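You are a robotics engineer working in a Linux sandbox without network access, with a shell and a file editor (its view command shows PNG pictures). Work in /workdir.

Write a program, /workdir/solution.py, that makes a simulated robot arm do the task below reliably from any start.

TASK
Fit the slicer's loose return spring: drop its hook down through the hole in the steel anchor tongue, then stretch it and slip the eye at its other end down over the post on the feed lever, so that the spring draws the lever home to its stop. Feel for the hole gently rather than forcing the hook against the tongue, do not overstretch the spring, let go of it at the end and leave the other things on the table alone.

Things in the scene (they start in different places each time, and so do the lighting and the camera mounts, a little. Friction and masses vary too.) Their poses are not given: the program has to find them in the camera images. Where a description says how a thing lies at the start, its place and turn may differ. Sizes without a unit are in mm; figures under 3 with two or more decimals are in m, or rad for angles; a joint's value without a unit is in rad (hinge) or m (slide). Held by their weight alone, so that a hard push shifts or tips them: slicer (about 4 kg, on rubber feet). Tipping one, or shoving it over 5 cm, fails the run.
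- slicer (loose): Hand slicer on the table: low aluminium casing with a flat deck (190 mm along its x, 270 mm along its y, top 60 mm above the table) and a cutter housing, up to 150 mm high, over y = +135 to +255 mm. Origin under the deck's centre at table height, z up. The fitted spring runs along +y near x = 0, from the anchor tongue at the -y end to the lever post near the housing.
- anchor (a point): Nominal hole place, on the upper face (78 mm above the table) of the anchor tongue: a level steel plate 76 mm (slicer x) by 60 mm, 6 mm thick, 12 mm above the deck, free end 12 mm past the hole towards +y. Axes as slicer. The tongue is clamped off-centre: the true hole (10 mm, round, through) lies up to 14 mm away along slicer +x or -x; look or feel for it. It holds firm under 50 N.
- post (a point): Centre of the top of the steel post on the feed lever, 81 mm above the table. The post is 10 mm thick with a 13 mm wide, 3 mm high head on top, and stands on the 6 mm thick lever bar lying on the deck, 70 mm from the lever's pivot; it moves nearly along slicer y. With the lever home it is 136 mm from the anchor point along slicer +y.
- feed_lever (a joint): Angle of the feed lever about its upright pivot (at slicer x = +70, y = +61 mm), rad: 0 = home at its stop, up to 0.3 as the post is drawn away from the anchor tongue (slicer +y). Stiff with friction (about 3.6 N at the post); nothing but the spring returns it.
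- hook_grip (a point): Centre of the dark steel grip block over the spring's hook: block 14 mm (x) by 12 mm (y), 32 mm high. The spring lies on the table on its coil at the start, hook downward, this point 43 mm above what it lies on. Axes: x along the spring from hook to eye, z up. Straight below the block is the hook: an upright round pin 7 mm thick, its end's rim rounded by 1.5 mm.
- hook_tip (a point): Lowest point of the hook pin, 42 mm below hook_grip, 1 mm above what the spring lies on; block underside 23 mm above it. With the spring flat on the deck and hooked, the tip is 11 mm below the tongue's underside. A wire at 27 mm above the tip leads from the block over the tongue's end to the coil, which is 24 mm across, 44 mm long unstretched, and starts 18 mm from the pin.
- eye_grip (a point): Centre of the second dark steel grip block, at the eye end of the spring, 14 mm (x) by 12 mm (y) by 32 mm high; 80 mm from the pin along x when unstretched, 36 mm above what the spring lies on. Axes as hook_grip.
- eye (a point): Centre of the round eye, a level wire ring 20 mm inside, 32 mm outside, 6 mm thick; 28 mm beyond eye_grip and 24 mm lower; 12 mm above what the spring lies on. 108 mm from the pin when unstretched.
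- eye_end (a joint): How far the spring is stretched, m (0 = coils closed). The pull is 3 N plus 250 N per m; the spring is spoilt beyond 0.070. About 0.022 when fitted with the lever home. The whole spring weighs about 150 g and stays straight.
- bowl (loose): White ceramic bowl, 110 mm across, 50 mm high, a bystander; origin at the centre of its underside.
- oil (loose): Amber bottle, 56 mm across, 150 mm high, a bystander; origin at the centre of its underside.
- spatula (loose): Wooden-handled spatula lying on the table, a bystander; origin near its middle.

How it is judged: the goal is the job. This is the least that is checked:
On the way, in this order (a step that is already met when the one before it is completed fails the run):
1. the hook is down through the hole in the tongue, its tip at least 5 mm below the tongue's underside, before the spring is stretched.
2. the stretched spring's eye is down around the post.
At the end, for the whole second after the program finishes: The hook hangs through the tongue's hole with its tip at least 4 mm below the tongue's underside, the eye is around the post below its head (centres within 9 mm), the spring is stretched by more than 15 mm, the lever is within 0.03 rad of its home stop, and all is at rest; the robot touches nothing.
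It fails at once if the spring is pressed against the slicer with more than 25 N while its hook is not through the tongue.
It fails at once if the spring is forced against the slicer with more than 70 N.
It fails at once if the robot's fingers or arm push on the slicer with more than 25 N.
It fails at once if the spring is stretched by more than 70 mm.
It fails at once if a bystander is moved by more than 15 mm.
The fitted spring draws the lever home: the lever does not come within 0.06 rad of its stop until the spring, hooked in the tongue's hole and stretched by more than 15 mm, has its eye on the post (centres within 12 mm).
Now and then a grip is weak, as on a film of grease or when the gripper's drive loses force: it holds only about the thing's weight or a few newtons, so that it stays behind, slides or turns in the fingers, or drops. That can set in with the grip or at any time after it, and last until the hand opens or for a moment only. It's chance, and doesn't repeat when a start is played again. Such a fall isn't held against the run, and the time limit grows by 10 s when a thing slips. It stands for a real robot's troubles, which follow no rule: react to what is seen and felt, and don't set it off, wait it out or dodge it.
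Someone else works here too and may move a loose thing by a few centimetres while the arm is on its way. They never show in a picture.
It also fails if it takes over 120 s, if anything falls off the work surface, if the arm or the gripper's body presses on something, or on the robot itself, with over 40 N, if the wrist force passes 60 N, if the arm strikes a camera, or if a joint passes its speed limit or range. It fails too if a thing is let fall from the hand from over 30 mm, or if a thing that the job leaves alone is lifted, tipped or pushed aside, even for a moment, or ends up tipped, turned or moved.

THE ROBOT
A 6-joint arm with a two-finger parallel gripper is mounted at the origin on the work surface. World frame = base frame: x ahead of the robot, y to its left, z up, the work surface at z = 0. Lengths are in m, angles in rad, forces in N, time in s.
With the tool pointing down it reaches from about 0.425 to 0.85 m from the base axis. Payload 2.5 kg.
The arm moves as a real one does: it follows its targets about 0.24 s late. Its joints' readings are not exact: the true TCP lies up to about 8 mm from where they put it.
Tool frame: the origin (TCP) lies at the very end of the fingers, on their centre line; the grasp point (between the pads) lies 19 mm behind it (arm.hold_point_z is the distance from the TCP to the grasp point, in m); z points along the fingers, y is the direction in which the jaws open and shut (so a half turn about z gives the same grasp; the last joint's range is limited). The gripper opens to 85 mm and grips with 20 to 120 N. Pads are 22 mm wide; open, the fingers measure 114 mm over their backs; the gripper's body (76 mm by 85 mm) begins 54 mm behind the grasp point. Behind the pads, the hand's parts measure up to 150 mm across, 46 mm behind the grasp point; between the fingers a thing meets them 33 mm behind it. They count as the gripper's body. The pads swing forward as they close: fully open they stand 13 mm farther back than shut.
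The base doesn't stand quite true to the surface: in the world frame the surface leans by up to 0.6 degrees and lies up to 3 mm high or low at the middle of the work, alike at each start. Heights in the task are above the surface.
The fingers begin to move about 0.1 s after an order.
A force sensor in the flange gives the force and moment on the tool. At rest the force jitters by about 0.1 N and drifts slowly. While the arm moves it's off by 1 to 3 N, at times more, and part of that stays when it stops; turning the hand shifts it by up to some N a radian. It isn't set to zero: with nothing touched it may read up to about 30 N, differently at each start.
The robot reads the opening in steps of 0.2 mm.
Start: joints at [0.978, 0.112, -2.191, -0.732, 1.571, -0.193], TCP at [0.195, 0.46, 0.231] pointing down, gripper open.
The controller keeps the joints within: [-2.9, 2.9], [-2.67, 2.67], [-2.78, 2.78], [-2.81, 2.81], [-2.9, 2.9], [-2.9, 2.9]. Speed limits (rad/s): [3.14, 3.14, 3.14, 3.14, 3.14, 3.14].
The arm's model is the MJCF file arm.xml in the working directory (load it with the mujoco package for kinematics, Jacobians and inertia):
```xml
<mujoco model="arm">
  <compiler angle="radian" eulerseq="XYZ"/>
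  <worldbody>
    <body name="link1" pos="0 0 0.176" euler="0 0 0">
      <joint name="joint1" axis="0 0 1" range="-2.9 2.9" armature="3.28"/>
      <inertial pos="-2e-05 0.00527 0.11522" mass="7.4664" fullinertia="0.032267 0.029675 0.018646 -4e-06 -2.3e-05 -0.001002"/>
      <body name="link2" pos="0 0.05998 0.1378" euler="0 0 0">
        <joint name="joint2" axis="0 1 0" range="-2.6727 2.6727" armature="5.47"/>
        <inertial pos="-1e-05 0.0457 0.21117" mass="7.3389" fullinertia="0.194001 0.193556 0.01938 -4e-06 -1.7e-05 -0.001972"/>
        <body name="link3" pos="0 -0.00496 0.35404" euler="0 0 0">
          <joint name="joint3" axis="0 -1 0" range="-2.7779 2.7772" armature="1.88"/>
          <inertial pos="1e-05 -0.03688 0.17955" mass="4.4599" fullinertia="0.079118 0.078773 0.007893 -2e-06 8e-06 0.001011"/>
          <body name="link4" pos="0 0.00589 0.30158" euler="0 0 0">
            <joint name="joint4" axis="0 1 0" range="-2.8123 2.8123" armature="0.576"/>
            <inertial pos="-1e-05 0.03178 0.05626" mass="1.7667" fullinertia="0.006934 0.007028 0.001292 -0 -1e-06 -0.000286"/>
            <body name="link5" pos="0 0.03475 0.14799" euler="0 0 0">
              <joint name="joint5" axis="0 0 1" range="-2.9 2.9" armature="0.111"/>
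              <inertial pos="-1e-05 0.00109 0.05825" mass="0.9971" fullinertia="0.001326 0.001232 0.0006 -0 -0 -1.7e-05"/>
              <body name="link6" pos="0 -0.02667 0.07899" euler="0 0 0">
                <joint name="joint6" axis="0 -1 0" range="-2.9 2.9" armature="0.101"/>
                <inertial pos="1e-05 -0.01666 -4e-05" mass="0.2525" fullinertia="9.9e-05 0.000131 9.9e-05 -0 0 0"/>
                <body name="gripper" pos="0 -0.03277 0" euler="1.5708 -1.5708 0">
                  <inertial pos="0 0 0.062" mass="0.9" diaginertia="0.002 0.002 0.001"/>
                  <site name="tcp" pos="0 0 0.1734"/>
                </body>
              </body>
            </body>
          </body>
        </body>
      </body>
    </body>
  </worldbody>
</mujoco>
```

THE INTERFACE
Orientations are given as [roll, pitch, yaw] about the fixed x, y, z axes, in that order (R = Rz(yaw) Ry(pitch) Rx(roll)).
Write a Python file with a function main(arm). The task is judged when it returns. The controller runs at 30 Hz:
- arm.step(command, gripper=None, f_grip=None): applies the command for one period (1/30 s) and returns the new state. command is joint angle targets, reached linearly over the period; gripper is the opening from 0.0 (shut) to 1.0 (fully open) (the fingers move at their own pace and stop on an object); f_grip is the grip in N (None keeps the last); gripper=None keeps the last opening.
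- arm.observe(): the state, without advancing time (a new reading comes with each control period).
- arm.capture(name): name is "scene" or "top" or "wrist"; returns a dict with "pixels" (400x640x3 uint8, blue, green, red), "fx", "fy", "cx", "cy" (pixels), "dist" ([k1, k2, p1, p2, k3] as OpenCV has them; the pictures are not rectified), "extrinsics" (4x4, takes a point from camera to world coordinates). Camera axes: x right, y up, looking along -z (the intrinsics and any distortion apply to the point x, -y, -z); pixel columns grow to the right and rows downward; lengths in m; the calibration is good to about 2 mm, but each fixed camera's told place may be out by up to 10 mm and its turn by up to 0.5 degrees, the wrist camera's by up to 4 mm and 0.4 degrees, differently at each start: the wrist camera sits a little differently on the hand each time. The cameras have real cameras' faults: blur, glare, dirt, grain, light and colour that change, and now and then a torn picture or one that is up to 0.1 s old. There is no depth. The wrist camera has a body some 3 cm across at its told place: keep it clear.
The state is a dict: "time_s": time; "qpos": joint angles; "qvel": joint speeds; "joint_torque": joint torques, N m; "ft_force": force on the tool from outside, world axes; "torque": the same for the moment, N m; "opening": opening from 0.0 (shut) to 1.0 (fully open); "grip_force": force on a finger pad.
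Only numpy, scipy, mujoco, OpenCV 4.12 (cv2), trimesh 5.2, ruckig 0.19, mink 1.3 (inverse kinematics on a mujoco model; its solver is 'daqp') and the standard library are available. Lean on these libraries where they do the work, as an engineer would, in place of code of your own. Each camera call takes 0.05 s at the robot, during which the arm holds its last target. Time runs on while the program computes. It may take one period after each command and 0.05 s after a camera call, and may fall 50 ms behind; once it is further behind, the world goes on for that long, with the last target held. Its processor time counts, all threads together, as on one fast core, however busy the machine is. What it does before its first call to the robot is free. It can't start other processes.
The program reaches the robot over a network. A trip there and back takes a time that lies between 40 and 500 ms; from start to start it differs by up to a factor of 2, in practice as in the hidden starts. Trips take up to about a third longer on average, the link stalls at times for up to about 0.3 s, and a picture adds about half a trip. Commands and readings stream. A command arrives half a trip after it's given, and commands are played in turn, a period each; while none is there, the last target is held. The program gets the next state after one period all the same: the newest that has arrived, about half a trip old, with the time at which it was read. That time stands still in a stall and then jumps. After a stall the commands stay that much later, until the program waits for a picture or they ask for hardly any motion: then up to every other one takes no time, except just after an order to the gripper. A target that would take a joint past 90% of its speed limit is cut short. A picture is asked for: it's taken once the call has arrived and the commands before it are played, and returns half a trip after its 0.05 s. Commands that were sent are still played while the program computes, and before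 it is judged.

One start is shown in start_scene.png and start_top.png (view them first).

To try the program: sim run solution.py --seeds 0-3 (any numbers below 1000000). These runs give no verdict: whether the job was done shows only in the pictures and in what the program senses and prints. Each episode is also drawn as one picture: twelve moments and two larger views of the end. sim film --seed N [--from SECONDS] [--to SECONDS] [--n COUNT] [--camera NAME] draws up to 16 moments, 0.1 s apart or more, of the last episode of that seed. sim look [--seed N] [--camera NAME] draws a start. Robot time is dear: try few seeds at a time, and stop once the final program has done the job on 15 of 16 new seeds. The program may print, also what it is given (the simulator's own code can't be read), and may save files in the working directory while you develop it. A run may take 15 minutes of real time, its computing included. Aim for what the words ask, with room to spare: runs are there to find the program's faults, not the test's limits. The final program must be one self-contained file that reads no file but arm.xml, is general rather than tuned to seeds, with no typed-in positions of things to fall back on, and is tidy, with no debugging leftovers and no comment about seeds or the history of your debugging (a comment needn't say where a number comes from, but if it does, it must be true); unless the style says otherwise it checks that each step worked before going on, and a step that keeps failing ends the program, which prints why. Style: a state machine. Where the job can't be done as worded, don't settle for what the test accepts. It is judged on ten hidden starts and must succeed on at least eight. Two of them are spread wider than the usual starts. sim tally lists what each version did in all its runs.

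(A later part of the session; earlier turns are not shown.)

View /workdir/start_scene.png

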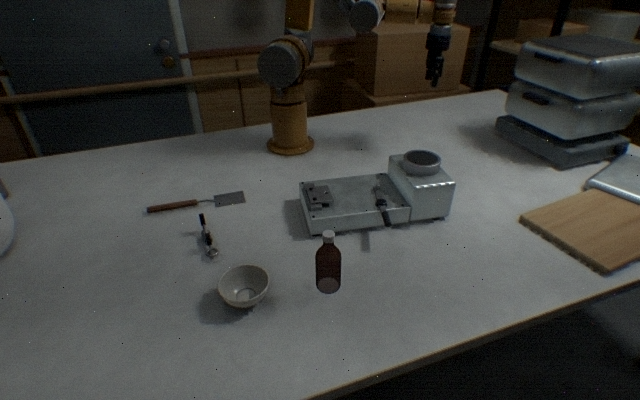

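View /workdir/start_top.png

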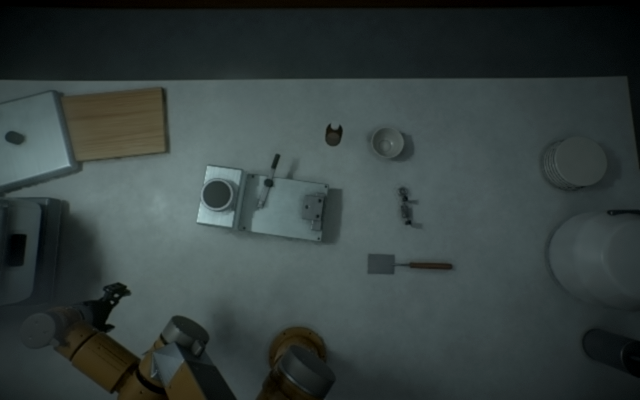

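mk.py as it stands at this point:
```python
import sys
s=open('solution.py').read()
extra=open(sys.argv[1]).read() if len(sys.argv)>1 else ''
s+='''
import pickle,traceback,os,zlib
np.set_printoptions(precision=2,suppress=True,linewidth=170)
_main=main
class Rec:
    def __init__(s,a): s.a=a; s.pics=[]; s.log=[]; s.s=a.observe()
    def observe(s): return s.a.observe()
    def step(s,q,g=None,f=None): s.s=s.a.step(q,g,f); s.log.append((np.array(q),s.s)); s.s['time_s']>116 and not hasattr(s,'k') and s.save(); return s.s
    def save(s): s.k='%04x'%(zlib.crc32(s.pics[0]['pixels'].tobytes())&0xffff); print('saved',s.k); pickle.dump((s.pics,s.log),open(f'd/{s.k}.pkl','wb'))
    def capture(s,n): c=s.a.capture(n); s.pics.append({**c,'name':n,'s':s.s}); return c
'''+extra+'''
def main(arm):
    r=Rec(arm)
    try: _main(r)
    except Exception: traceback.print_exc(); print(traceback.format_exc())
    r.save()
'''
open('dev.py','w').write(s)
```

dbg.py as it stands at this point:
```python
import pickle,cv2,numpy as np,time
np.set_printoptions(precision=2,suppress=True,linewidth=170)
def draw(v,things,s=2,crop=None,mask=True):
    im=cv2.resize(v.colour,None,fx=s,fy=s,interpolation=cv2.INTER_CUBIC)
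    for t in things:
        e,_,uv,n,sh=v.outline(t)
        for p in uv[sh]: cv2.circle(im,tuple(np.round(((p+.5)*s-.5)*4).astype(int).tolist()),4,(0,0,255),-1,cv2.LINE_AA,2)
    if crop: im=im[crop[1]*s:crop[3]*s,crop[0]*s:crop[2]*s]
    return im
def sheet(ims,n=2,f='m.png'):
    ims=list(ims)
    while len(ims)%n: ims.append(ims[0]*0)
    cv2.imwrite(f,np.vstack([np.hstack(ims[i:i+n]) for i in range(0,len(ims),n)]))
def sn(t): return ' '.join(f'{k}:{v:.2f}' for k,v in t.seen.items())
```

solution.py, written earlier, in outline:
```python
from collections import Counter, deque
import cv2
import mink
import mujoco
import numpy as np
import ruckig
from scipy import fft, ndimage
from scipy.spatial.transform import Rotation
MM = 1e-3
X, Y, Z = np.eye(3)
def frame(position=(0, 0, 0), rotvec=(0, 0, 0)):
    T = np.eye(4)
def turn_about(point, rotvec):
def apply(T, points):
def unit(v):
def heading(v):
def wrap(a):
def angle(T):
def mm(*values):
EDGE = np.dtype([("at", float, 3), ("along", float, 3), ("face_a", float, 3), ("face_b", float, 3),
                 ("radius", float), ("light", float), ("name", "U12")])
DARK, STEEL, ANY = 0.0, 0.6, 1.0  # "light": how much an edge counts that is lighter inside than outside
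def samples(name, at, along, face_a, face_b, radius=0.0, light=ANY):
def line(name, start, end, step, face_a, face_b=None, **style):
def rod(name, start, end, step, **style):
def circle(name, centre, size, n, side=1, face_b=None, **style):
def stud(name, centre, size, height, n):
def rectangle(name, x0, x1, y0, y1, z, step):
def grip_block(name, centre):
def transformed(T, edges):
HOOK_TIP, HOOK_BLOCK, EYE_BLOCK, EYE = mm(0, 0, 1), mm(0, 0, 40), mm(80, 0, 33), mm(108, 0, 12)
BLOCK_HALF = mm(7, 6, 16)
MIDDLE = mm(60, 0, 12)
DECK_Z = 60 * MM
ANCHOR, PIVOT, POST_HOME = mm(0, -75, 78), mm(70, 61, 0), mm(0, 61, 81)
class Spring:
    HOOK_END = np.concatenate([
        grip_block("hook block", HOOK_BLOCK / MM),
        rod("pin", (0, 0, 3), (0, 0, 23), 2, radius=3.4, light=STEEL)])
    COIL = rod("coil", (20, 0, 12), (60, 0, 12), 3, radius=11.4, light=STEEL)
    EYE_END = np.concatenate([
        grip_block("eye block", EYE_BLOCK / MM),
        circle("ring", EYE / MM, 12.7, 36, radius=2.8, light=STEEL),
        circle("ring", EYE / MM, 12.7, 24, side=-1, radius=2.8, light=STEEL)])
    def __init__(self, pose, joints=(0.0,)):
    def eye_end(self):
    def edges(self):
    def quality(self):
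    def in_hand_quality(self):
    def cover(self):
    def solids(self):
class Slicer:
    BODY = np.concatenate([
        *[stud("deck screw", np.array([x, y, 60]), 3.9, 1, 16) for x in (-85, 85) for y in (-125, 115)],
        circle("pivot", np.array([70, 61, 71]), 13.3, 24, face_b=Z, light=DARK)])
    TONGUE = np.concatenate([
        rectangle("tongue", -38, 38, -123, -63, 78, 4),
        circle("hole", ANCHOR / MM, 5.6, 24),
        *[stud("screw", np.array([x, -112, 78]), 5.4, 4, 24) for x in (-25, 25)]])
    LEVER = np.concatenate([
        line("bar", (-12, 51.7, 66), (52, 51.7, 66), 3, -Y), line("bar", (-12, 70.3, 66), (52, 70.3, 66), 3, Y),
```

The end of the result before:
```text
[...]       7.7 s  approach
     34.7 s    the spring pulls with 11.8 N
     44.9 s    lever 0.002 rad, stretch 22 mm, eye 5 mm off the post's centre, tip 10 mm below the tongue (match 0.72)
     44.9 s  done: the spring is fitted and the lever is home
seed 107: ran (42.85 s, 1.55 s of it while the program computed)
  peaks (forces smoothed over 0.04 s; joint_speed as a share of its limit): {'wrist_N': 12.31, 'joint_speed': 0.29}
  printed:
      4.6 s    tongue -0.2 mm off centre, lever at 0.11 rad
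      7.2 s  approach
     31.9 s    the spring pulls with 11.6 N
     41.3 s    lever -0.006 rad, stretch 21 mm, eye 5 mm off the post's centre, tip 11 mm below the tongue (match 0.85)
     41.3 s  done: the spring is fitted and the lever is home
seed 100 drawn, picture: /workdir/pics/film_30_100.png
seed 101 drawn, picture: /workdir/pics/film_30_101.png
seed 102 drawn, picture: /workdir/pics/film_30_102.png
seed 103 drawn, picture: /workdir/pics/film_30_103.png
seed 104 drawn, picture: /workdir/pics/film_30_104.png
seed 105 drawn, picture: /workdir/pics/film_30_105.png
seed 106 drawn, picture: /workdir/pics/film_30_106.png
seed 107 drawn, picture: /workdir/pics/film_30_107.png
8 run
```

```bash
cd /workdir; sim run solution.py --seeds 108-115 | grep -v "s  \(survey\|inspect\|seek\|lift\|carry\|aim\|hook\|stretch\|seat\|ease\|withdraw\|verify\)$"; python - <<'E'
import cv2,glob,numpy as np
ims=[]
for s in range(100,116):
    f=sorted(glob.glob(f'pics/film_*_{s}.png'))[-1]; im=cv2.imread(f); ims.append(im[675+60:675+300,100:600])
cv2.imwrite('m.png',np.vstack([np.hstack(ims[i:i+4]) for i in range(0,16,4)]))
E
```

View /workdir/m.png

```text
seed 108: stopped at 120.01 s: out of time (120.01 s, 10.07 s of it while the program computed)
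  peaks (forces smoothed over 0.04 s; joint_speed as a share of its limit): {'wrist_N': 11.96, 'joint_speed': 0.48}; upsets: ['spring was moved 27 mm at 6.0 s']
  printed:
      4.2 s    tongue -7.0 mm off centre, lever at 0.11 rad
      6.9 s  approach
     33.4 s    the spring pulls with 10.7 N
     33.9 s    the spring has shifted 13 mm in the hand
     33.9 s    slip: the grip is not firm enough for the pull
     33.9 s  recover
     34.5 s  slacken
     42.2 s    no good match in the picture (0.56)
     42.2 s  stand_back
     51.7 s    no good match in the picture (0.41)
     56.6 s  approach
     77.6 s    the hook met the tongue
     84.6 s    the hook met the tongue
     88.0 s    the hook met the tongue
     95.4 s    the spring has shifted 9 mm in the hand
     95.4 s    slip: the grip is not firm enough for the pull
     95.4 s  recover
     96.0 s  slacken
    104.8 s  approach
seed 109: ran (48.32 s, 1.41 s of it while the program computed)
  peaks (forces smoothed over 0.04 s; joint_speed as a share of its limit): {'wrist_N': 12.17, 'joint_speed': 0.27}
  printed:
      4.9 s    tongue +2.7 mm off centre, lever at 0.12 rad
      7.8 s  approach
     35.9 s    the spring pulls with 11.4 N
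     46.6 s    lever -0.008 rad, stretch 22 mm, eye 4 mm off the post's centre, tip 10 mm below the tongue (match 0.80)
     46.6 s  done: the spring is fitted and the lever is home
seed 110: ran (45.48 s, 1.38 s of it while the program computed)
  peaks (forces smoothed over 0.04 s; joint_speed as a share of its limit): {'wrist_N': 13.74, 'joint_speed': 0.69}
  printed:
      4.3 s    tongue -7.5 mm off centre, lever at 0.21 rad
      7.3 s  approach
     33.9 s    the spring pulls with 13.2 N
     43.9 s    lever -0.010 rad, stretch 22 mm, eye 4 mm off the post's centre, tip 12 mm below the tongue (match 0.75)
     43.9 s  done: the spring is fitted and the lever is home
seed 111: ran (114.14 s, 2.89 s of it while the program computed)
  peaks (forces smoothed over 0.04 s; joint_speed as a share of its limit): {'wrist_N': 14.33, 'joint_speed': 0.41}
  printed:
      4.7 s    tongue +7.5 mm off centre, lever at 0.11 rad
      7.8 s  approach
     30.8 s    the hook met the tongue
     40.0 s    the hook met the tongue
     45.8 s    the hook met the tongue
     51.5 s    the hook met the tongue
     57.2 s    the hook met the tongue
     67.7 s    the spring pulls with 8.8 N
     76.5 s    the lever has not followed
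     77.4 s  slacken
     86.6 s  approach
    102.4 s    the spring pulls with 11.4 N
    112.5 s    lever -0.009 rad, stretch 22 mm, eye 4 mm off the post's centre, tip 10 mm below the tongue (match 0.79)
    112.5 s  done: the spring is fitted and the lever is home
seed 112: ran (47.07 s, 1.44 s of it while the program computed)
  peaks (forces smoothed over 0.04 s; joint_speed as a share of its limit): {'wrist_N': 12.87, 'joint_speed': 0.48}
  printed:
      4.5 s    tongue -11.7 mm off centre, lever at 0.17 rad
      7.5 s  approach
     34.9 s    the spring pulls with 12.7 N
     45.4 s    lever -0.002 rad, stretch 22 mm, eye 5 mm off the post's centre, tip 10 mm below the tongue (match 0.69)
     45.4 s  done: the spring is fitted and the lever is home
seed 113: ran (44.8 s, 1.52 s of it while the program computed)
  peaks (forces smoothed over 0.04 s; joint_speed as a share of its limit): {'wrist_N': 14.38, 'joint_speed': 0.69}
  printed:
      4.6 s    tongue -1.4 mm off centre, lever at 0.24 rad
      7.7 s  approach
     33.2 s    the spring pulls with 13.1 N
     43.2 s    lever -0.004 rad, stretch 21 mm, eye 5 mm off the post's centre, tip 10 mm below the tongue (match 0.83)
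     43.2 s  done: the spring is fitted and the lever is home
seed 114: ran (46.77 s, 1.43 s of it while the program computed)
  peaks (forces smoothed over 0.04 s; joint_speed as a share of its limit): {'wrist_N': 13.51, 'joint_speed': 0.68}
  printed:
      4.8 s    tongue +2.9 mm off centre, lever at 0.19 rad
      8.0 s  approach
     34.8 s    the spring pulls with 12.7 N
     45.1 s    lever -0.001 rad, stretch 22 mm, eye 5 mm off the post's centre, tip 11 mm below the tongue (match 0.72)
     45.1 s  done: the spring is fitted and the lever is home
seed 115: ran (64.48 s, 1.43 s of it while the program computed)
  peaks (forces smoothed over 0.04 s; joint_speed as a share of its limit): {'wrist_N': 12.28, 'joint_speed': 0.7}
  printed:
      4.4 s    tongue -13.7 mm off centre, lever at 0.11 rad
      7.8 s  approach
     18.4 s  set_down
     24.1 s  let_go
     25.6 s  approach
     53.0 s    the spring pulls with 11.8 N
     62.9 s    lever -0.003 rad, stretch 22 mm, eye 5 mm off the post's centre, tip 10 mm below the tongue (match 0.70)
     62.9 s  done: the spring is fitted and the lever is home
seed 108 drawn, picture: /workdir/pics/film_38_108.png
seed 109 drawn, picture: /workdir/pics/film_38_109.png
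seed 110 drawn, picture: /workdir/pics/film_38_110.png
seed 111 drawn, picture: /workdir/pics/film_38_111.png
seed 112 drawn, picture: /workdir/pics/film_38_112.png
seed 113 drawn, picture: /workdir/pics/film_38_113.png
seed 114 drawn, picture: /workdir/pics/film_38_114.png
seed 115 drawn, picture: /workdir/pics/film_38_115.png
8 run
```

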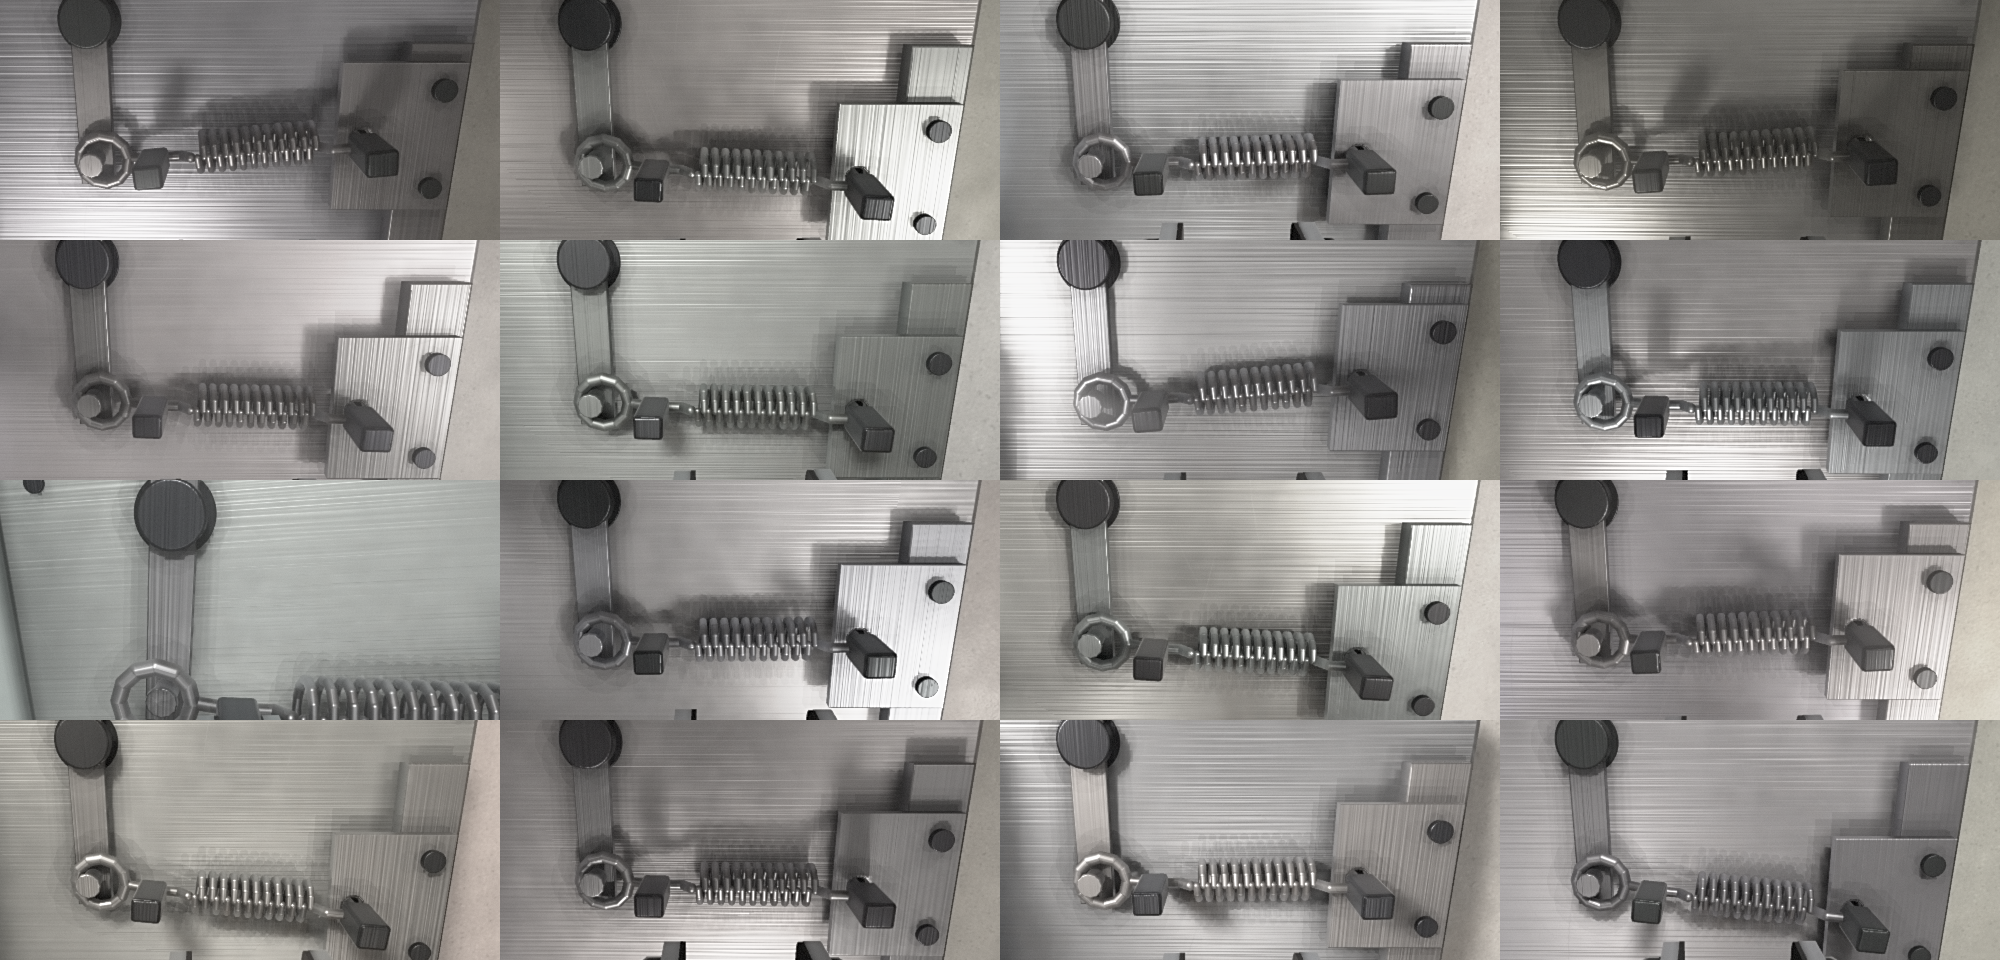

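```bash
cd /workdir; cp solution.py d/v2.py; cat > inj3.py <<'E'
_ws=Job.watch_spring
def ws(self,view,stretch=0.):
    a=assess(view,Spring(view.tool@self.held@frame(-stretch*X),[stretch])); h0=self.held
    r=_ws(self,view,stretch); print('   pic',len(self.robot.arm.pics)-1,apply(h0,HOOK_TIP)/MM,'->',apply(self.held,HOOK_TIP)/MM,apply(self.held,EYE)/MM,{k:round(float(v),2) for k,v in a.seen.items()}); return r
Job.watch_spring=ws
_say=Job.say
def say(self,t):
    _say(self,t)
    if t=='hook': print('   hole',self.slicer.hole()/MM,self.slicer.post()/MM,{k:round(float(v),2) for k,v in self.slicer.seen.items()})
    if t=='stand_back' or self.misses>=1: raise RuntimeError('enough')
Job.say=say
E
python mk.py inj3.py; sim run dev.py --seeds 108 | grep -v "File\|\^\|~~"; sim run dev.py --seeds 111 | grep -v "File\|\^\|~~"
```

```text
seed 108: ran (45.87 s, 3.58 s of it while the program computed)
  peaks (forces smoothed over 0.04 s; joint_speed as a share of its limit): {'wrist_N': 11.84, 'joint_speed': 0.48}; upsets: ['spring was moved 27 mm at 6.1 s']
  printed:
    Traceback (most recent call last):
    RuntimeError: enough
      0.0 s  survey
      0.0 s  inspect
      4.4 s    tongue -7.0 mm off centre, lever at 0.11 rad
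      4.4 s  seek
      7.1 s  approach
     14.6 s  lift
     16.5 s  carry
       pic 7 [ 0.63 79.9  29.52] -> [ 0.63 79.9  29.52] [  0.05 -28.08  18.4 ] {'coil': 0.09, 'eye block': 0.0, 'hook block': 0.93, 'pin': 0.82, 'ring': 0.45, 'turns': 1.0, 'block ends': 0.0}
     20.0 s  aim
       pic 8 [ 0.63 79.9  29.52] -> [ 0.63 79.9  29.52] [  0.05 -28.08  18.4 ] {'coil': 0.14, 'eye block': 0.0, 'hook block': 0.93, 'pin': 0.88, 'ring': 0.45, 'turns': 1.0, 'block ends': 0.08}
       pic 9 [ 0.63 79.9  29.52] -> [ 0.63 79.9  29.52] [  0.05 -28.08  18.4 ] {'coil': 0.09, 'eye block': 0.0, 'hook block': 0.93, 'pin': 0.82, 'ring': 0.45, 'turns': 1.0, 'block ends': 0.0}
     23.0 s  hook
       hole [496.82 104.44  81.39] [517.29 246.95  83.28] {'bar': 0.9, 'deck screw': 0.62, 'handle': 0.0, 'hole': 0.88, 'pivot': 0.75, 'post': 0.96, 'screw': 1.0, 'tongue': 0.86}
     29.3 s  stretch
       pic 10 [ 0.63 79.9  29.52] -> [ 0.63 79.9  29.52] [  0.05 -28.08  18.4 ] {'coil': 0.23, 'eye block': 0.0, 'hook block': 0.89, 'pin': 0.24, 'ring': 0.42, 'turns': 1.0, 'block ends': 0.42}
     33.7 s    the spring pulls with 11.2 N
     33.7 s  seat
     34.3 s    the spring has shifted 13 mm in the hand
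       pic 11 [ 0.63 79.9  29.52] -> [-1.57 80.95 39.31] [ -0.78 -27.3   31.24] {'coil': 0.5, 'eye block': 0.0, 'hook block': 0.0, 'pin': 0.0, 'ring': 0.57, 'turns': 1.0, 'block ends': 0.42}
     34.3 s    slip: the grip is not firm enough for the pull
     34.3 s  recover
     34.9 s  slacken
     37.0 s  withdraw
     38.4 s  verify
     40.2 s  seek
     42.5 s    no good match in the picture (0.56)
     42.5 s  stand_back
    Traceback (most recent call last):
    RuntimeError: enough
    
    saved 950c
seed 108 drawn, picture: /workdir/pics/film_39_108.png
1 run
seed 111: ran (33.14 s, 1.43 s of it while the program computed)
  peaks (forces smoothed over 0.04 s; joint_speed as a share of its limit): {'wrist_N': 6.94, 'joint_speed': 0.41}
  printed:
    Traceback (most recent call last):
    RuntimeError: enough
      0.0 s  survey
      0.0 s  inspect
      4.7 s    tongue +7.4 mm off centre, lever at 0.11 rad
      4.7 s  seek
      7.8 s  approach
     15.5 s  lift
     17.5 s  carry
       pic 7 [ 0.02 81.65 34.3 ] -> [ 0.02 81.65 34.3 ] [ -1.27 -26.33  23.17] {'coil': 0.82, 'eye block': 0.12, 'hook block': 0.67, 'pin': 1.0, 'ring': 0.33, 'turns': 1.0, 'block ends': 1.0}
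     21.4 s  aim
       pic 8 [ 0.02 81.65 34.3 ] -> [ 0.02 81.65 34.3 ] [ -1.27 -26.33  23.17] {'coil': 0.82, 'eye block': 0.12, 'hook block': 0.67, 'pin': 1.0, 'ring': 0.35, 'turns': 1.0, 'block ends': 1.0}
       pic 9 [ 0.02 81.65 34.3 ] -> [ 0.02 81.65 34.3 ] [ -1.27 -26.33  23.17] {'coil': 0.77, 'eye block': 0.12, 'hook block': 0.67, 'pin': 0.94, 'ring': 0.35, 'turns': 1.0, 'block ends': 1.0}
     24.7 s  hook
       hole [501.48  82.45  83.9 ] [479.7  224.6   85.65] {'bar': 0.74, 'deck screw': 0.88, 'handle': 0.0, 'hole': 1.0, 'pivot': 1.0, 'post': 1.0, 'screw': 1.0, 'tongue': 0.88}
     30.8 s    the hook met the tongue
     31.4 s  aim
    Traceback (most recent call last):
    RuntimeError: enough
    
    saved 6b4d
seed 111 drawn, picture: /workdir/pics/film_40_111.png
1 run
```

```bash
cd /workdir; cat > ld.py <<'E'
from solution import *; from dbg import *
m=mujoco.MjModel.from_xml_path('arm.xml'); d=mujoco.MjData(m)
def fk(q): d.qpos[:]=q; mujoco.mj_kinematics(m,d); T=np.eye(4);T[:3,:3]=d.site_xmat[0].reshape(3,3);T[:3,3]=d.site_xpos[0];return T
def load(k):
    P,L=pickle.load(open(f'd/{k}.pkl','rb')); mount=np.linalg.inv(fk(P[0]['s']['qpos']))@View(P[0]).camera
    def V(i,hand=False):
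        v=View(P[i])
        if hand: v.camera=mount
        v.tool=v.camera@np.linalg.inv(mount); v.blockers=finger_boxes(v.tool,P[i]['s']['opening']); return v
    return P,V
E
cat > t8.py <<'E'
from ld import *
ims=[]
for k,idx in (('950c',(5,6,7,11)),('6b4d',(5,6,7,8))):
    P,V=load(k)
    for i in idx:
        v=V(i,1); st=.036 if i==11 else 0
        s=Spring(np.linalg.inv(GRASP)@frame(-st*X),[st])
        for dz in (0,-3,3):
            f=fit(v,Spring(frame(dz*MM*unit(-v.camera[:3,3]))@s.pose,[st]),[3*MM]*3+[.02,.008,.012,1e-6],EYE_BLOCK,WIDE); print(k,i,dz,apply(f.eye_end(),HOOK_TIP)*1e3,apply(f.eye_end(),EYE)*1e3,sn(f))
        ims.append(draw(v,[s],2,(180,170,640,350)))
sheet(ims,2)
E
python t8.py
```

View /workdir/m.png

```text
950c 5 0 [ 0.66 79.38 30.32] [  3.04 -28.64  19.79] coil:0.76 eye block:0.60 hook block:0.62 pin:1.00 ring:0.51 turns:1.00 block ends:1.00
950c 5 -3 [ 0.61 79.4  28.66] [  3.91 -28.63  18.5 ] coil:0.94 eye block:0.56 hook block:0.64 pin:1.00 ring:0.38 turns:1.00 block ends:1.00
950c 5 3 [ 0.7  79.45 32.15] [  1.88 -28.58  21.51] coil:0.53 eye block:0.75 hook block:0.61 pin:0.88 ring:0.54 turns:1.00 block ends:1.00
950c 6 0 [ 0.01 80.75 31.2 ] [ -0.13 -27.26  20.33] coil:0.09 eye block:0.00 hook block:0.89 pin:0.88 ring:0.59 turns:1.00 block ends:0.00
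950c 6 -3 [ 1.41 79.04 28.07] [  4.56 -28.95  17.46] coil:0.82 eye block:0.89 hook block:0.93 pin:0.88 ring:0.71 turns:1.00 block ends:1.00
950c 6 3 [-0.09 80.87 31.47] [ -0.45 -27.14  20.65] coil:0.09 eye block:0.00 hook block:0.89 pin:0.88 ring:0.61 turns:1.00 block ends:0.00
950c 7 0 [ 1.4  78.95 28.45] [  4.14 -29.07  18.01] coil:0.95 eye block:1.00 hook block:0.89 pin:0.88 ring:0.69 turns:1.00 block ends:1.00
950c 7 -3 [ 1.41 78.91 28.32] [  4.26 -29.1   17.82] coil:0.95 eye block:1.00 hook block:0.89 pin:0.82 ring:0.67 turns:1.00 block ends:1.00
950c 7 3 [ 1.37 78.98 28.61] [  4.03 -29.05  18.22] coil:0.95 eye block:1.00 hook block:0.85 pin:0.88 ring:0.71 turns:1.00 block ends:1.00
950c 11 0 [ 1.23 80.1  29.19] [  1.22 -27.91  18.2 ] coil:0.50 eye block:0.00 hook block:0.00 pin:0.00 ring:0.46 turns:1.00 block ends:0.42
950c 11 -3 [ 2.3  78.78 26.17] [  2.13 -29.22  15.15] coil:0.50 eye block:0.12 hook block:0.00 pin:0.00 ring:0.50 turns:1.00 block ends:0.50
950c 11 3 [-0.83 79.75 31.67] [ -1.26 -28.24  20.57] coil:0.58 eye block:0.12 hook block:0.00 pin:0.00 ring:0.70 turns:1.00 block ends:0.50
6b4d 5 0 [-0.6  80.59 33.51] [ -0.87 -27.39  22.34] coil:0.65 eye block:0.50 hook block:0.61 pin:1.00 ring:0.47 turns:1.00 block ends:1.00
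6b4d 5 -3 [ 0.49 79.47 28.75] [  2.72 -28.49  17.67] coil:0.94 eye block:0.58 hook block:0.89 pin:0.88 ring:0.40 turns:1.00 block ends:1.00
6b4d 5 3 [-0.67 80.63 34.06] [ -1.28 -27.34  22.85] coil:0.59 eye block:0.52 hook block:0.61 pin:1.00 ring:0.51 turns:1.00 block ends:1.00
6b4d 6 0 [ 1.8  79.35 27.52] [  3.48 -28.63  16.39] coil:0.91 eye block:0.88 hook block:0.92 pin:0.88 ring:0.85 turns:1.00 block ends:1.00
6b4d 6 -3 [ 1.82 79.33 27.44] [  3.54 -28.64  16.26] coil:0.91 eye block:0.88 hook block:0.92 pin:0.88 ring:0.85 turns:1.00 block ends:1.00
6b4d 6 3 [ 1.78 79.38 27.69] [  3.34 -28.61  16.63] coil:0.95 eye block:0.88 hook block:0.92 pin:0.88 ring:0.83 turns:1.00 block ends:1.00
6b4d 7 0 [ 2.16 78.95 27.1 ] [  3.67 -29.04  16.09] coil:0.91 eye block:0.75 hook block:0.96 pin:0.88 ring:0.65 turns:1.00 block ends:1.00
6b4d 7 -3 [ 2.2 78.9 27. ] [  3.75 -29.08  15.95] coil:0.91 eye block:0.75 hook block:0.96 pin:0.88 ring:0.67 turns:1.00 block ends:1.00
6b4d 7 3 [ 2.13 79.   27.3 ] [  3.54 -29.    16.33] coil:0.91 eye block:0.75 hook block:0.96 pin:0.88 ring:0.67 turns:1.00 block ends:1.00
6b4d 8 0 [ 1.8  79.33 27.73] [  3.23 -28.66  16.64] coil:0.91 eye block:0.75 hook block:0.96 pin:0.88 ring:0.70 turns:1.00 block ends:1.00
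6b4d 8 -3 [ 1.92 79.15 27.37] [  3.46 -28.82  16.21] coil:0.91 eye block:0.75 hook block:0.96 pin:0.88 ring:0.73 turns:1.00 block ends:1.00
6b4d 8 3 [ 1.61 79.55 28.2 ] [  3.   -28.44  17.23] coil:0.91 eye block:0.88 hook block:0.96 pin:0.88 ring:0.65 turns:1.00 block ends:1.00
```

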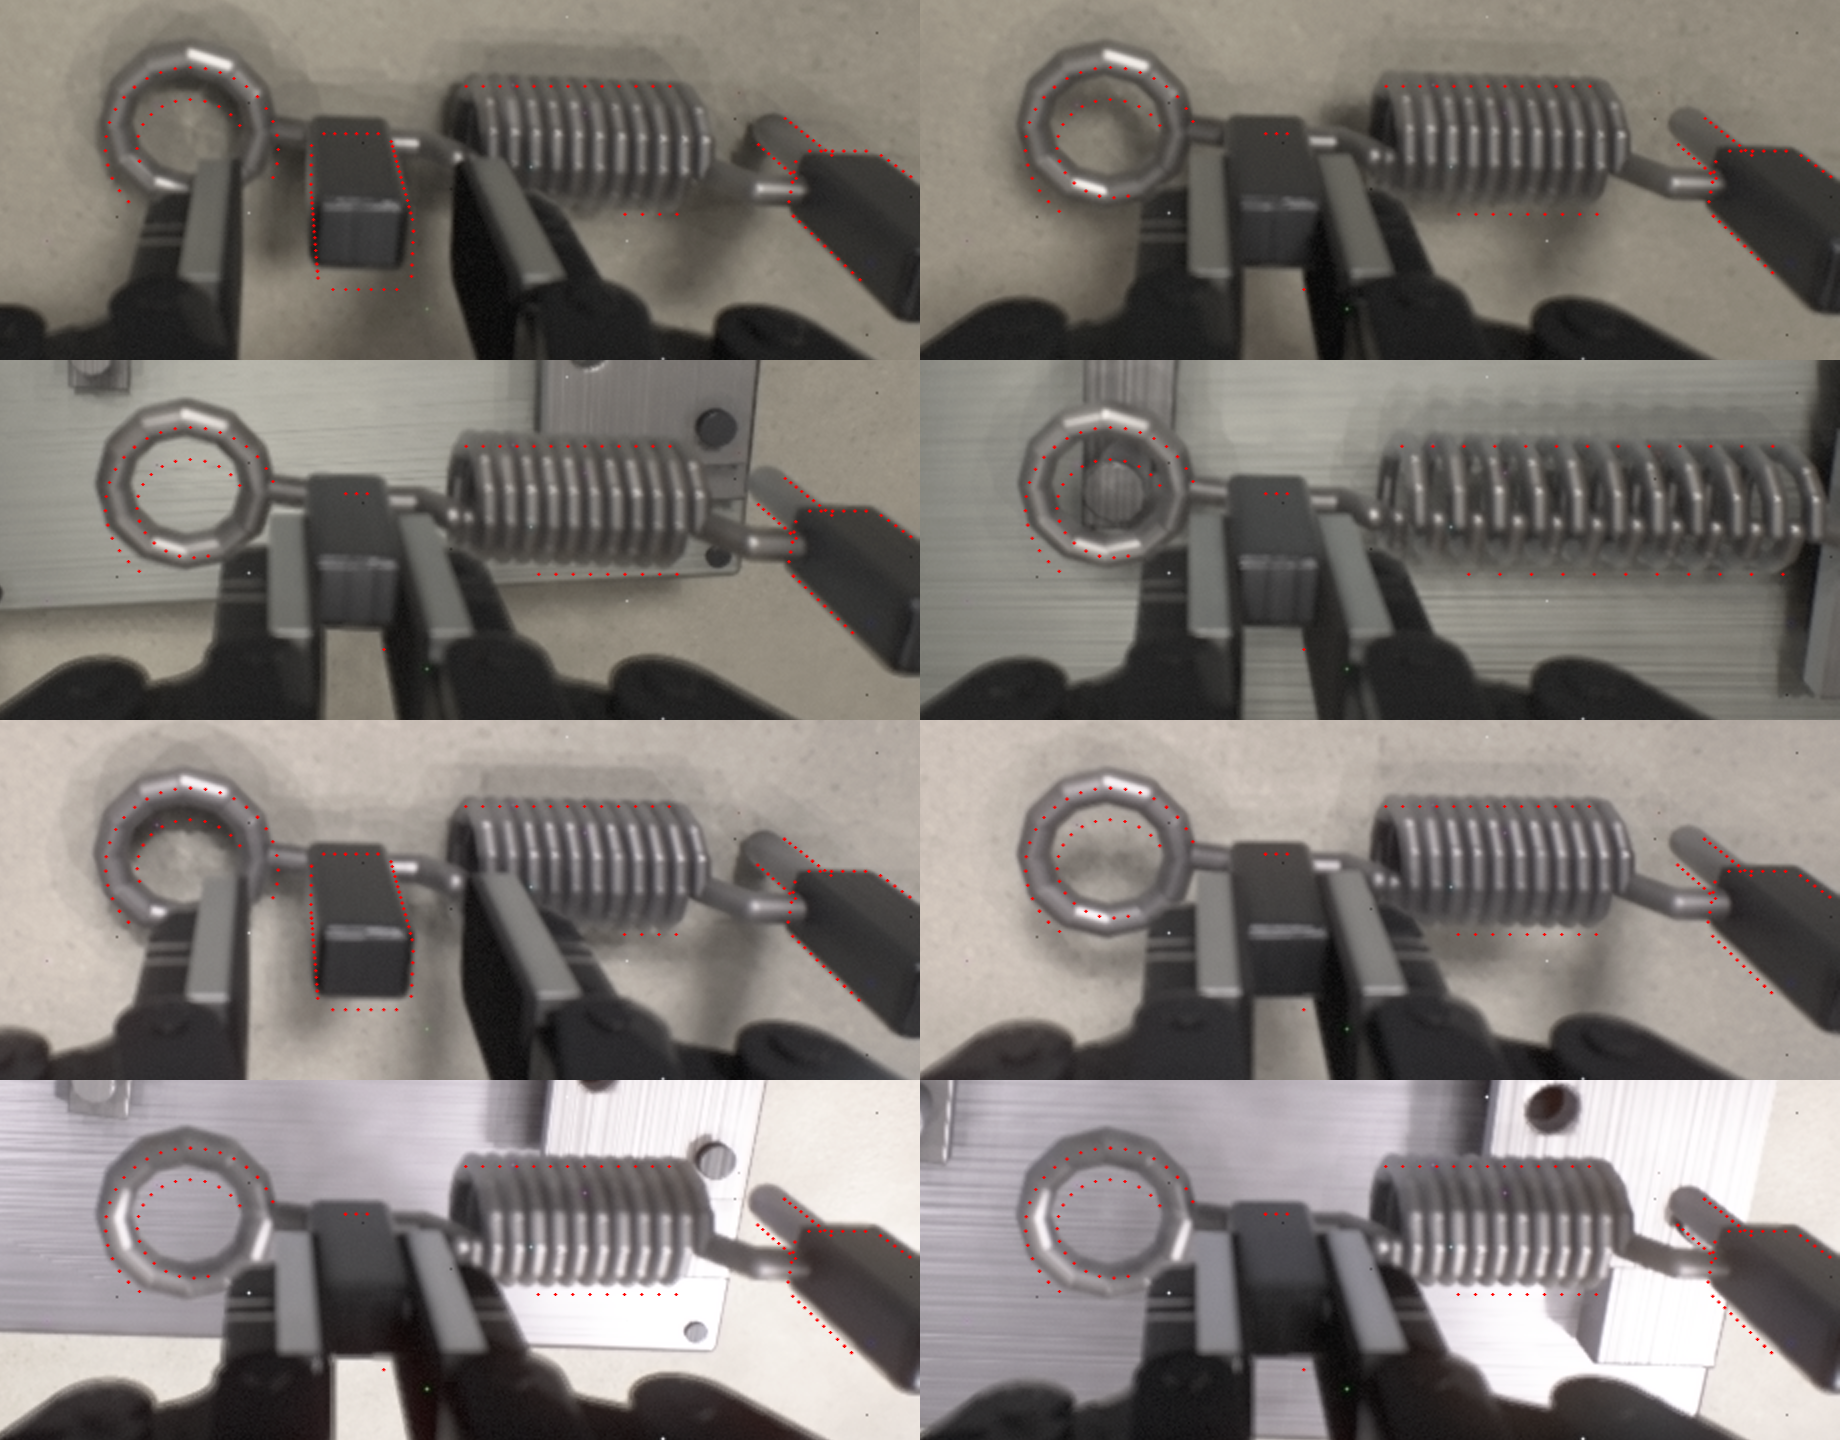

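```bash
cd /workdir; cat > t9.py <<'E'
from ld import *
rng=np.random.default_rng(0); ims=[]
for k,idx in (('950c',(3,4,5,7)),('6b4d',(3,4,5,7))):
    P,V=load(k); s=None
    for i in idx:
        v=V(i)
        if i==3: s=find_spring(v,v.tool[:2,3],.09,[.005],UPRIGHT)
        if i==7: s=Spring(v.tool@np.linalg.inv(GRASP))
        R=[]
        for n in range(60):
            p=rng.normal(size=6)*[.002,.003,.004,.08,.01,.02]*(n>0)
            f=fit(v,Spring(s.pose@frame(p[:3])@turn_about(MIDDLE,p[3:])),[3*MM]*3+[.1,.02,.03,1e-6],MIDDLE,WIDE)
            R.append((v.score(f,['ring','coil','pin','hook block','eye block']),f))
        if i<7: print('  as used',round(assess(v,s).quality(),2),apply(s.pose,MIDDLE)*1e3,np.degrees(Rotation.from_matrix(s.pose[:3,:3]).as_euler('xyz')))
        R.sort(key=lambda r:-r[0])
        for sc,f in R[:1]+R[10:11]+R[40:41]: print(k,i,round(sc,3),apply(f.pose,MIDDLE)*1e3,np.degrees(Rotation.from_matrix(f.pose[:3,:3]).as_euler('xyz')),sn(f))
        s=R[0][1]; ims.append(draw(v,[s],2,(180,70,640,330)))
sheet(ims,2)
E
python t9.py
```

View /workdir/m.png

```text
  as used 0.81 [ 513.86 -140.54   15.63] [ -0.85   0.01 124.58]
950c 3 0.502 [ 514.03 -140.24   16.6 ] [ -1.54   0.05 124.91] coil:0.42 eye block:0.56 hook block:0.96 pin:0.58 ring:0.77 turns:1.00 block ends:0.58
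950c 3 0.499 [ 514.02 -140.11   16.67] [ -1.39  -0.31 124.61] coil:0.42 eye block:0.47 hook block:0.96 pin:0.58 ring:0.77 turns:1.00 block ends:0.58
950c 3 0.493 [ 514.28 -139.69   17.18] [ -1.78  -0.49 124.54] coil:0.54 eye block:0.47 hook block:0.96 pin:0.58 ring:0.75 turns:1.00 block ends:0.58
  as used 0.71 [ 514.03 -140.24   16.6 ] [ -1.54   0.05 124.91]
950c 4 0.545 [ 516.02 -139.52   15.09] [ -0.25   0.85 122.13] coil:0.81 eye block:0.60 hook block:0.96 pin:0.88 ring:0.43 turns:1.00 block ends:1.00
950c 4 0.516 [ 513.64 -141.75   14.12] [  0.12   1.37 124.82] coil:0.15 eye block:0.67 hook block:0.96 pin:0.75 ring:0.45 turns:1.00 block ends:0.00
950c 4 0.506 [ 514.15 -140.83   15.01] [ -0.51   0.67 124.32] coil:0.15 eye block:0.58 hook block:0.96 pin:0.82 ring:0.44 turns:1.00 block ends:0.00
  as used 0.72 [ 516.02 -139.52   15.09] [ -0.25   0.85 122.13]
950c 5 0.517 [ 516.02 -139.16   15.37] [ -0.04   0.9  122.07] coil:0.88 eye block:0.52 hook block:0.92 pin:0.88 ring:0.60 turns:1.00 block ends:1.00
950c 5 0.515 [ 515.98 -139.18   15.37] [  0.03   0.97 122.13] coil:0.88 eye block:0.52 hook block:0.92 pin:0.88 ring:0.60 turns:1.00 block ends:1.00
950c 5 0.455 [ 513.75 -141.31   14.38] [  0.38   1.46 124.7 ] coil:0.06 eye block:0.62 hook block:0.92 pin:0.82 ring:0.57 turns:1.00 block ends:0.00
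950c 7 0.667 [508.63 162.78 193.23] [-1.13  0.2  79.7 ] coil:0.91 eye block:0.90 hook block:0.89 pin:0.82 ring:0.88 turns:1.00 block ends:1.00
950c 7 0.662 [508.4  162.92 192.83] [-0.95  0.77 80.07] coil:0.91 eye block:1.00 hook block:0.89 pin:0.88 ring:0.80 turns:1.00 block ends:1.00
950c 7 0.525 [504.34 160.63 186.61] [-0.74  1.84 81.6 ] coil:0.59 eye block:0.12 hook block:0.86 pin:0.88 ring:0.57 turns:1.00 block ends:1.00
  as used 0.81 [ 507.16 -300.4    18.79] [  0.02  -0.78 -33.92]
6b4d 3 0.584 [ 505.73 -302.6    19.45] [ -0.17  -1.1  -36.37] coil:0.81 eye block:1.00 hook block:1.00 pin:0.82 ring:0.40 turns:1.00 block ends:1.00
6b4d 3 0.538 [ 507.16 -301.28   20.38] [ -0.41  -1.86 -34.3 ] coil:0.46 eye block:0.82 hook block:1.00 pin:0.92 ring:0.43 turns:1.00 block ends:0.83
6b4d 3 0.529 [ 508.05 -299.28   18.04] [  0.37  -1.06 -32.88] coil:0.08 eye block:0.69 hook block:1.00 pin:0.91 ring:0.68 turns:1.00 block ends:0.00
  as used 0.75 [ 505.73 -302.6    19.45] [ -0.17  -1.1  -36.37]
6b4d 4 0.557 [ 505.85 -301.66   18.88] [ -0.04  -1.   -36.18] coil:0.65 eye block:0.62 hook block:0.96 pin:0.71 ring:0.42 turns:1.00 block ends:1.00
6b4d 4 0.557 [ 505.87 -301.6    18.81] [ -0.01  -0.98 -36.15] coil:0.69 eye block:0.63 hook block:0.96 pin:0.71 ring:0.40 turns:1.00 block ends:1.00
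6b4d 4 0.554 [ 505.84 -301.46   18.55] [ -0.01  -0.91 -36.13] coil:0.65 eye block:0.62 hook block:0.96 pin:0.71 ring:0.38 turns:1.00 block ends:1.00
  as used 0.77 [ 505.85 -301.66   18.88] [ -0.04  -1.   -36.18]
6b4d 5 0.566 [ 505.81 -301.31   18.83] [ -0.06  -1.01 -36.12] coil:0.88 eye block:0.54 hook block:0.93 pin:0.88 ring:0.85 turns:1.00 block ends:1.00
6b4d 5 0.566 [ 505.81 -301.42   19.12] [  0.05  -1.07 -36.16] coil:0.88 eye block:0.52 hook block:0.93 pin:0.88 ring:0.85 turns:1.00 block ends:1.00
6b4d 5 0.56 [ 505.87 -301.14   18.78] [  0.19  -0.91 -35.99] coil:0.88 eye block:0.56 hook block:0.93 pin:0.88 ring:0.75 turns:1.00 block ends:1.00
6b4d 7 0.671 [496.   143.15 194.28] [-1.24 -0.25 96.76] coil:0.95 eye block:0.75 hook block:0.96 pin:0.88 ring:0.78 turns:1.00 block ends:1.00
6b4d 7 0.669 [496.1  143.26 194.57] [-1.17 -0.18 96.72] coil:0.91 eye block:0.75 hook block:0.96 pin:0.88 ring:0.73 turns:1.00 block ends:1.00
6b4d 7 0.661 [495.65 142.55 193.24] [-1.38 -0.29 96.77] coil:0.95 eye block:0.88 hook block:0.96 pin:0.88 ring:0.62 turns:1.00 block ends:1.00
```

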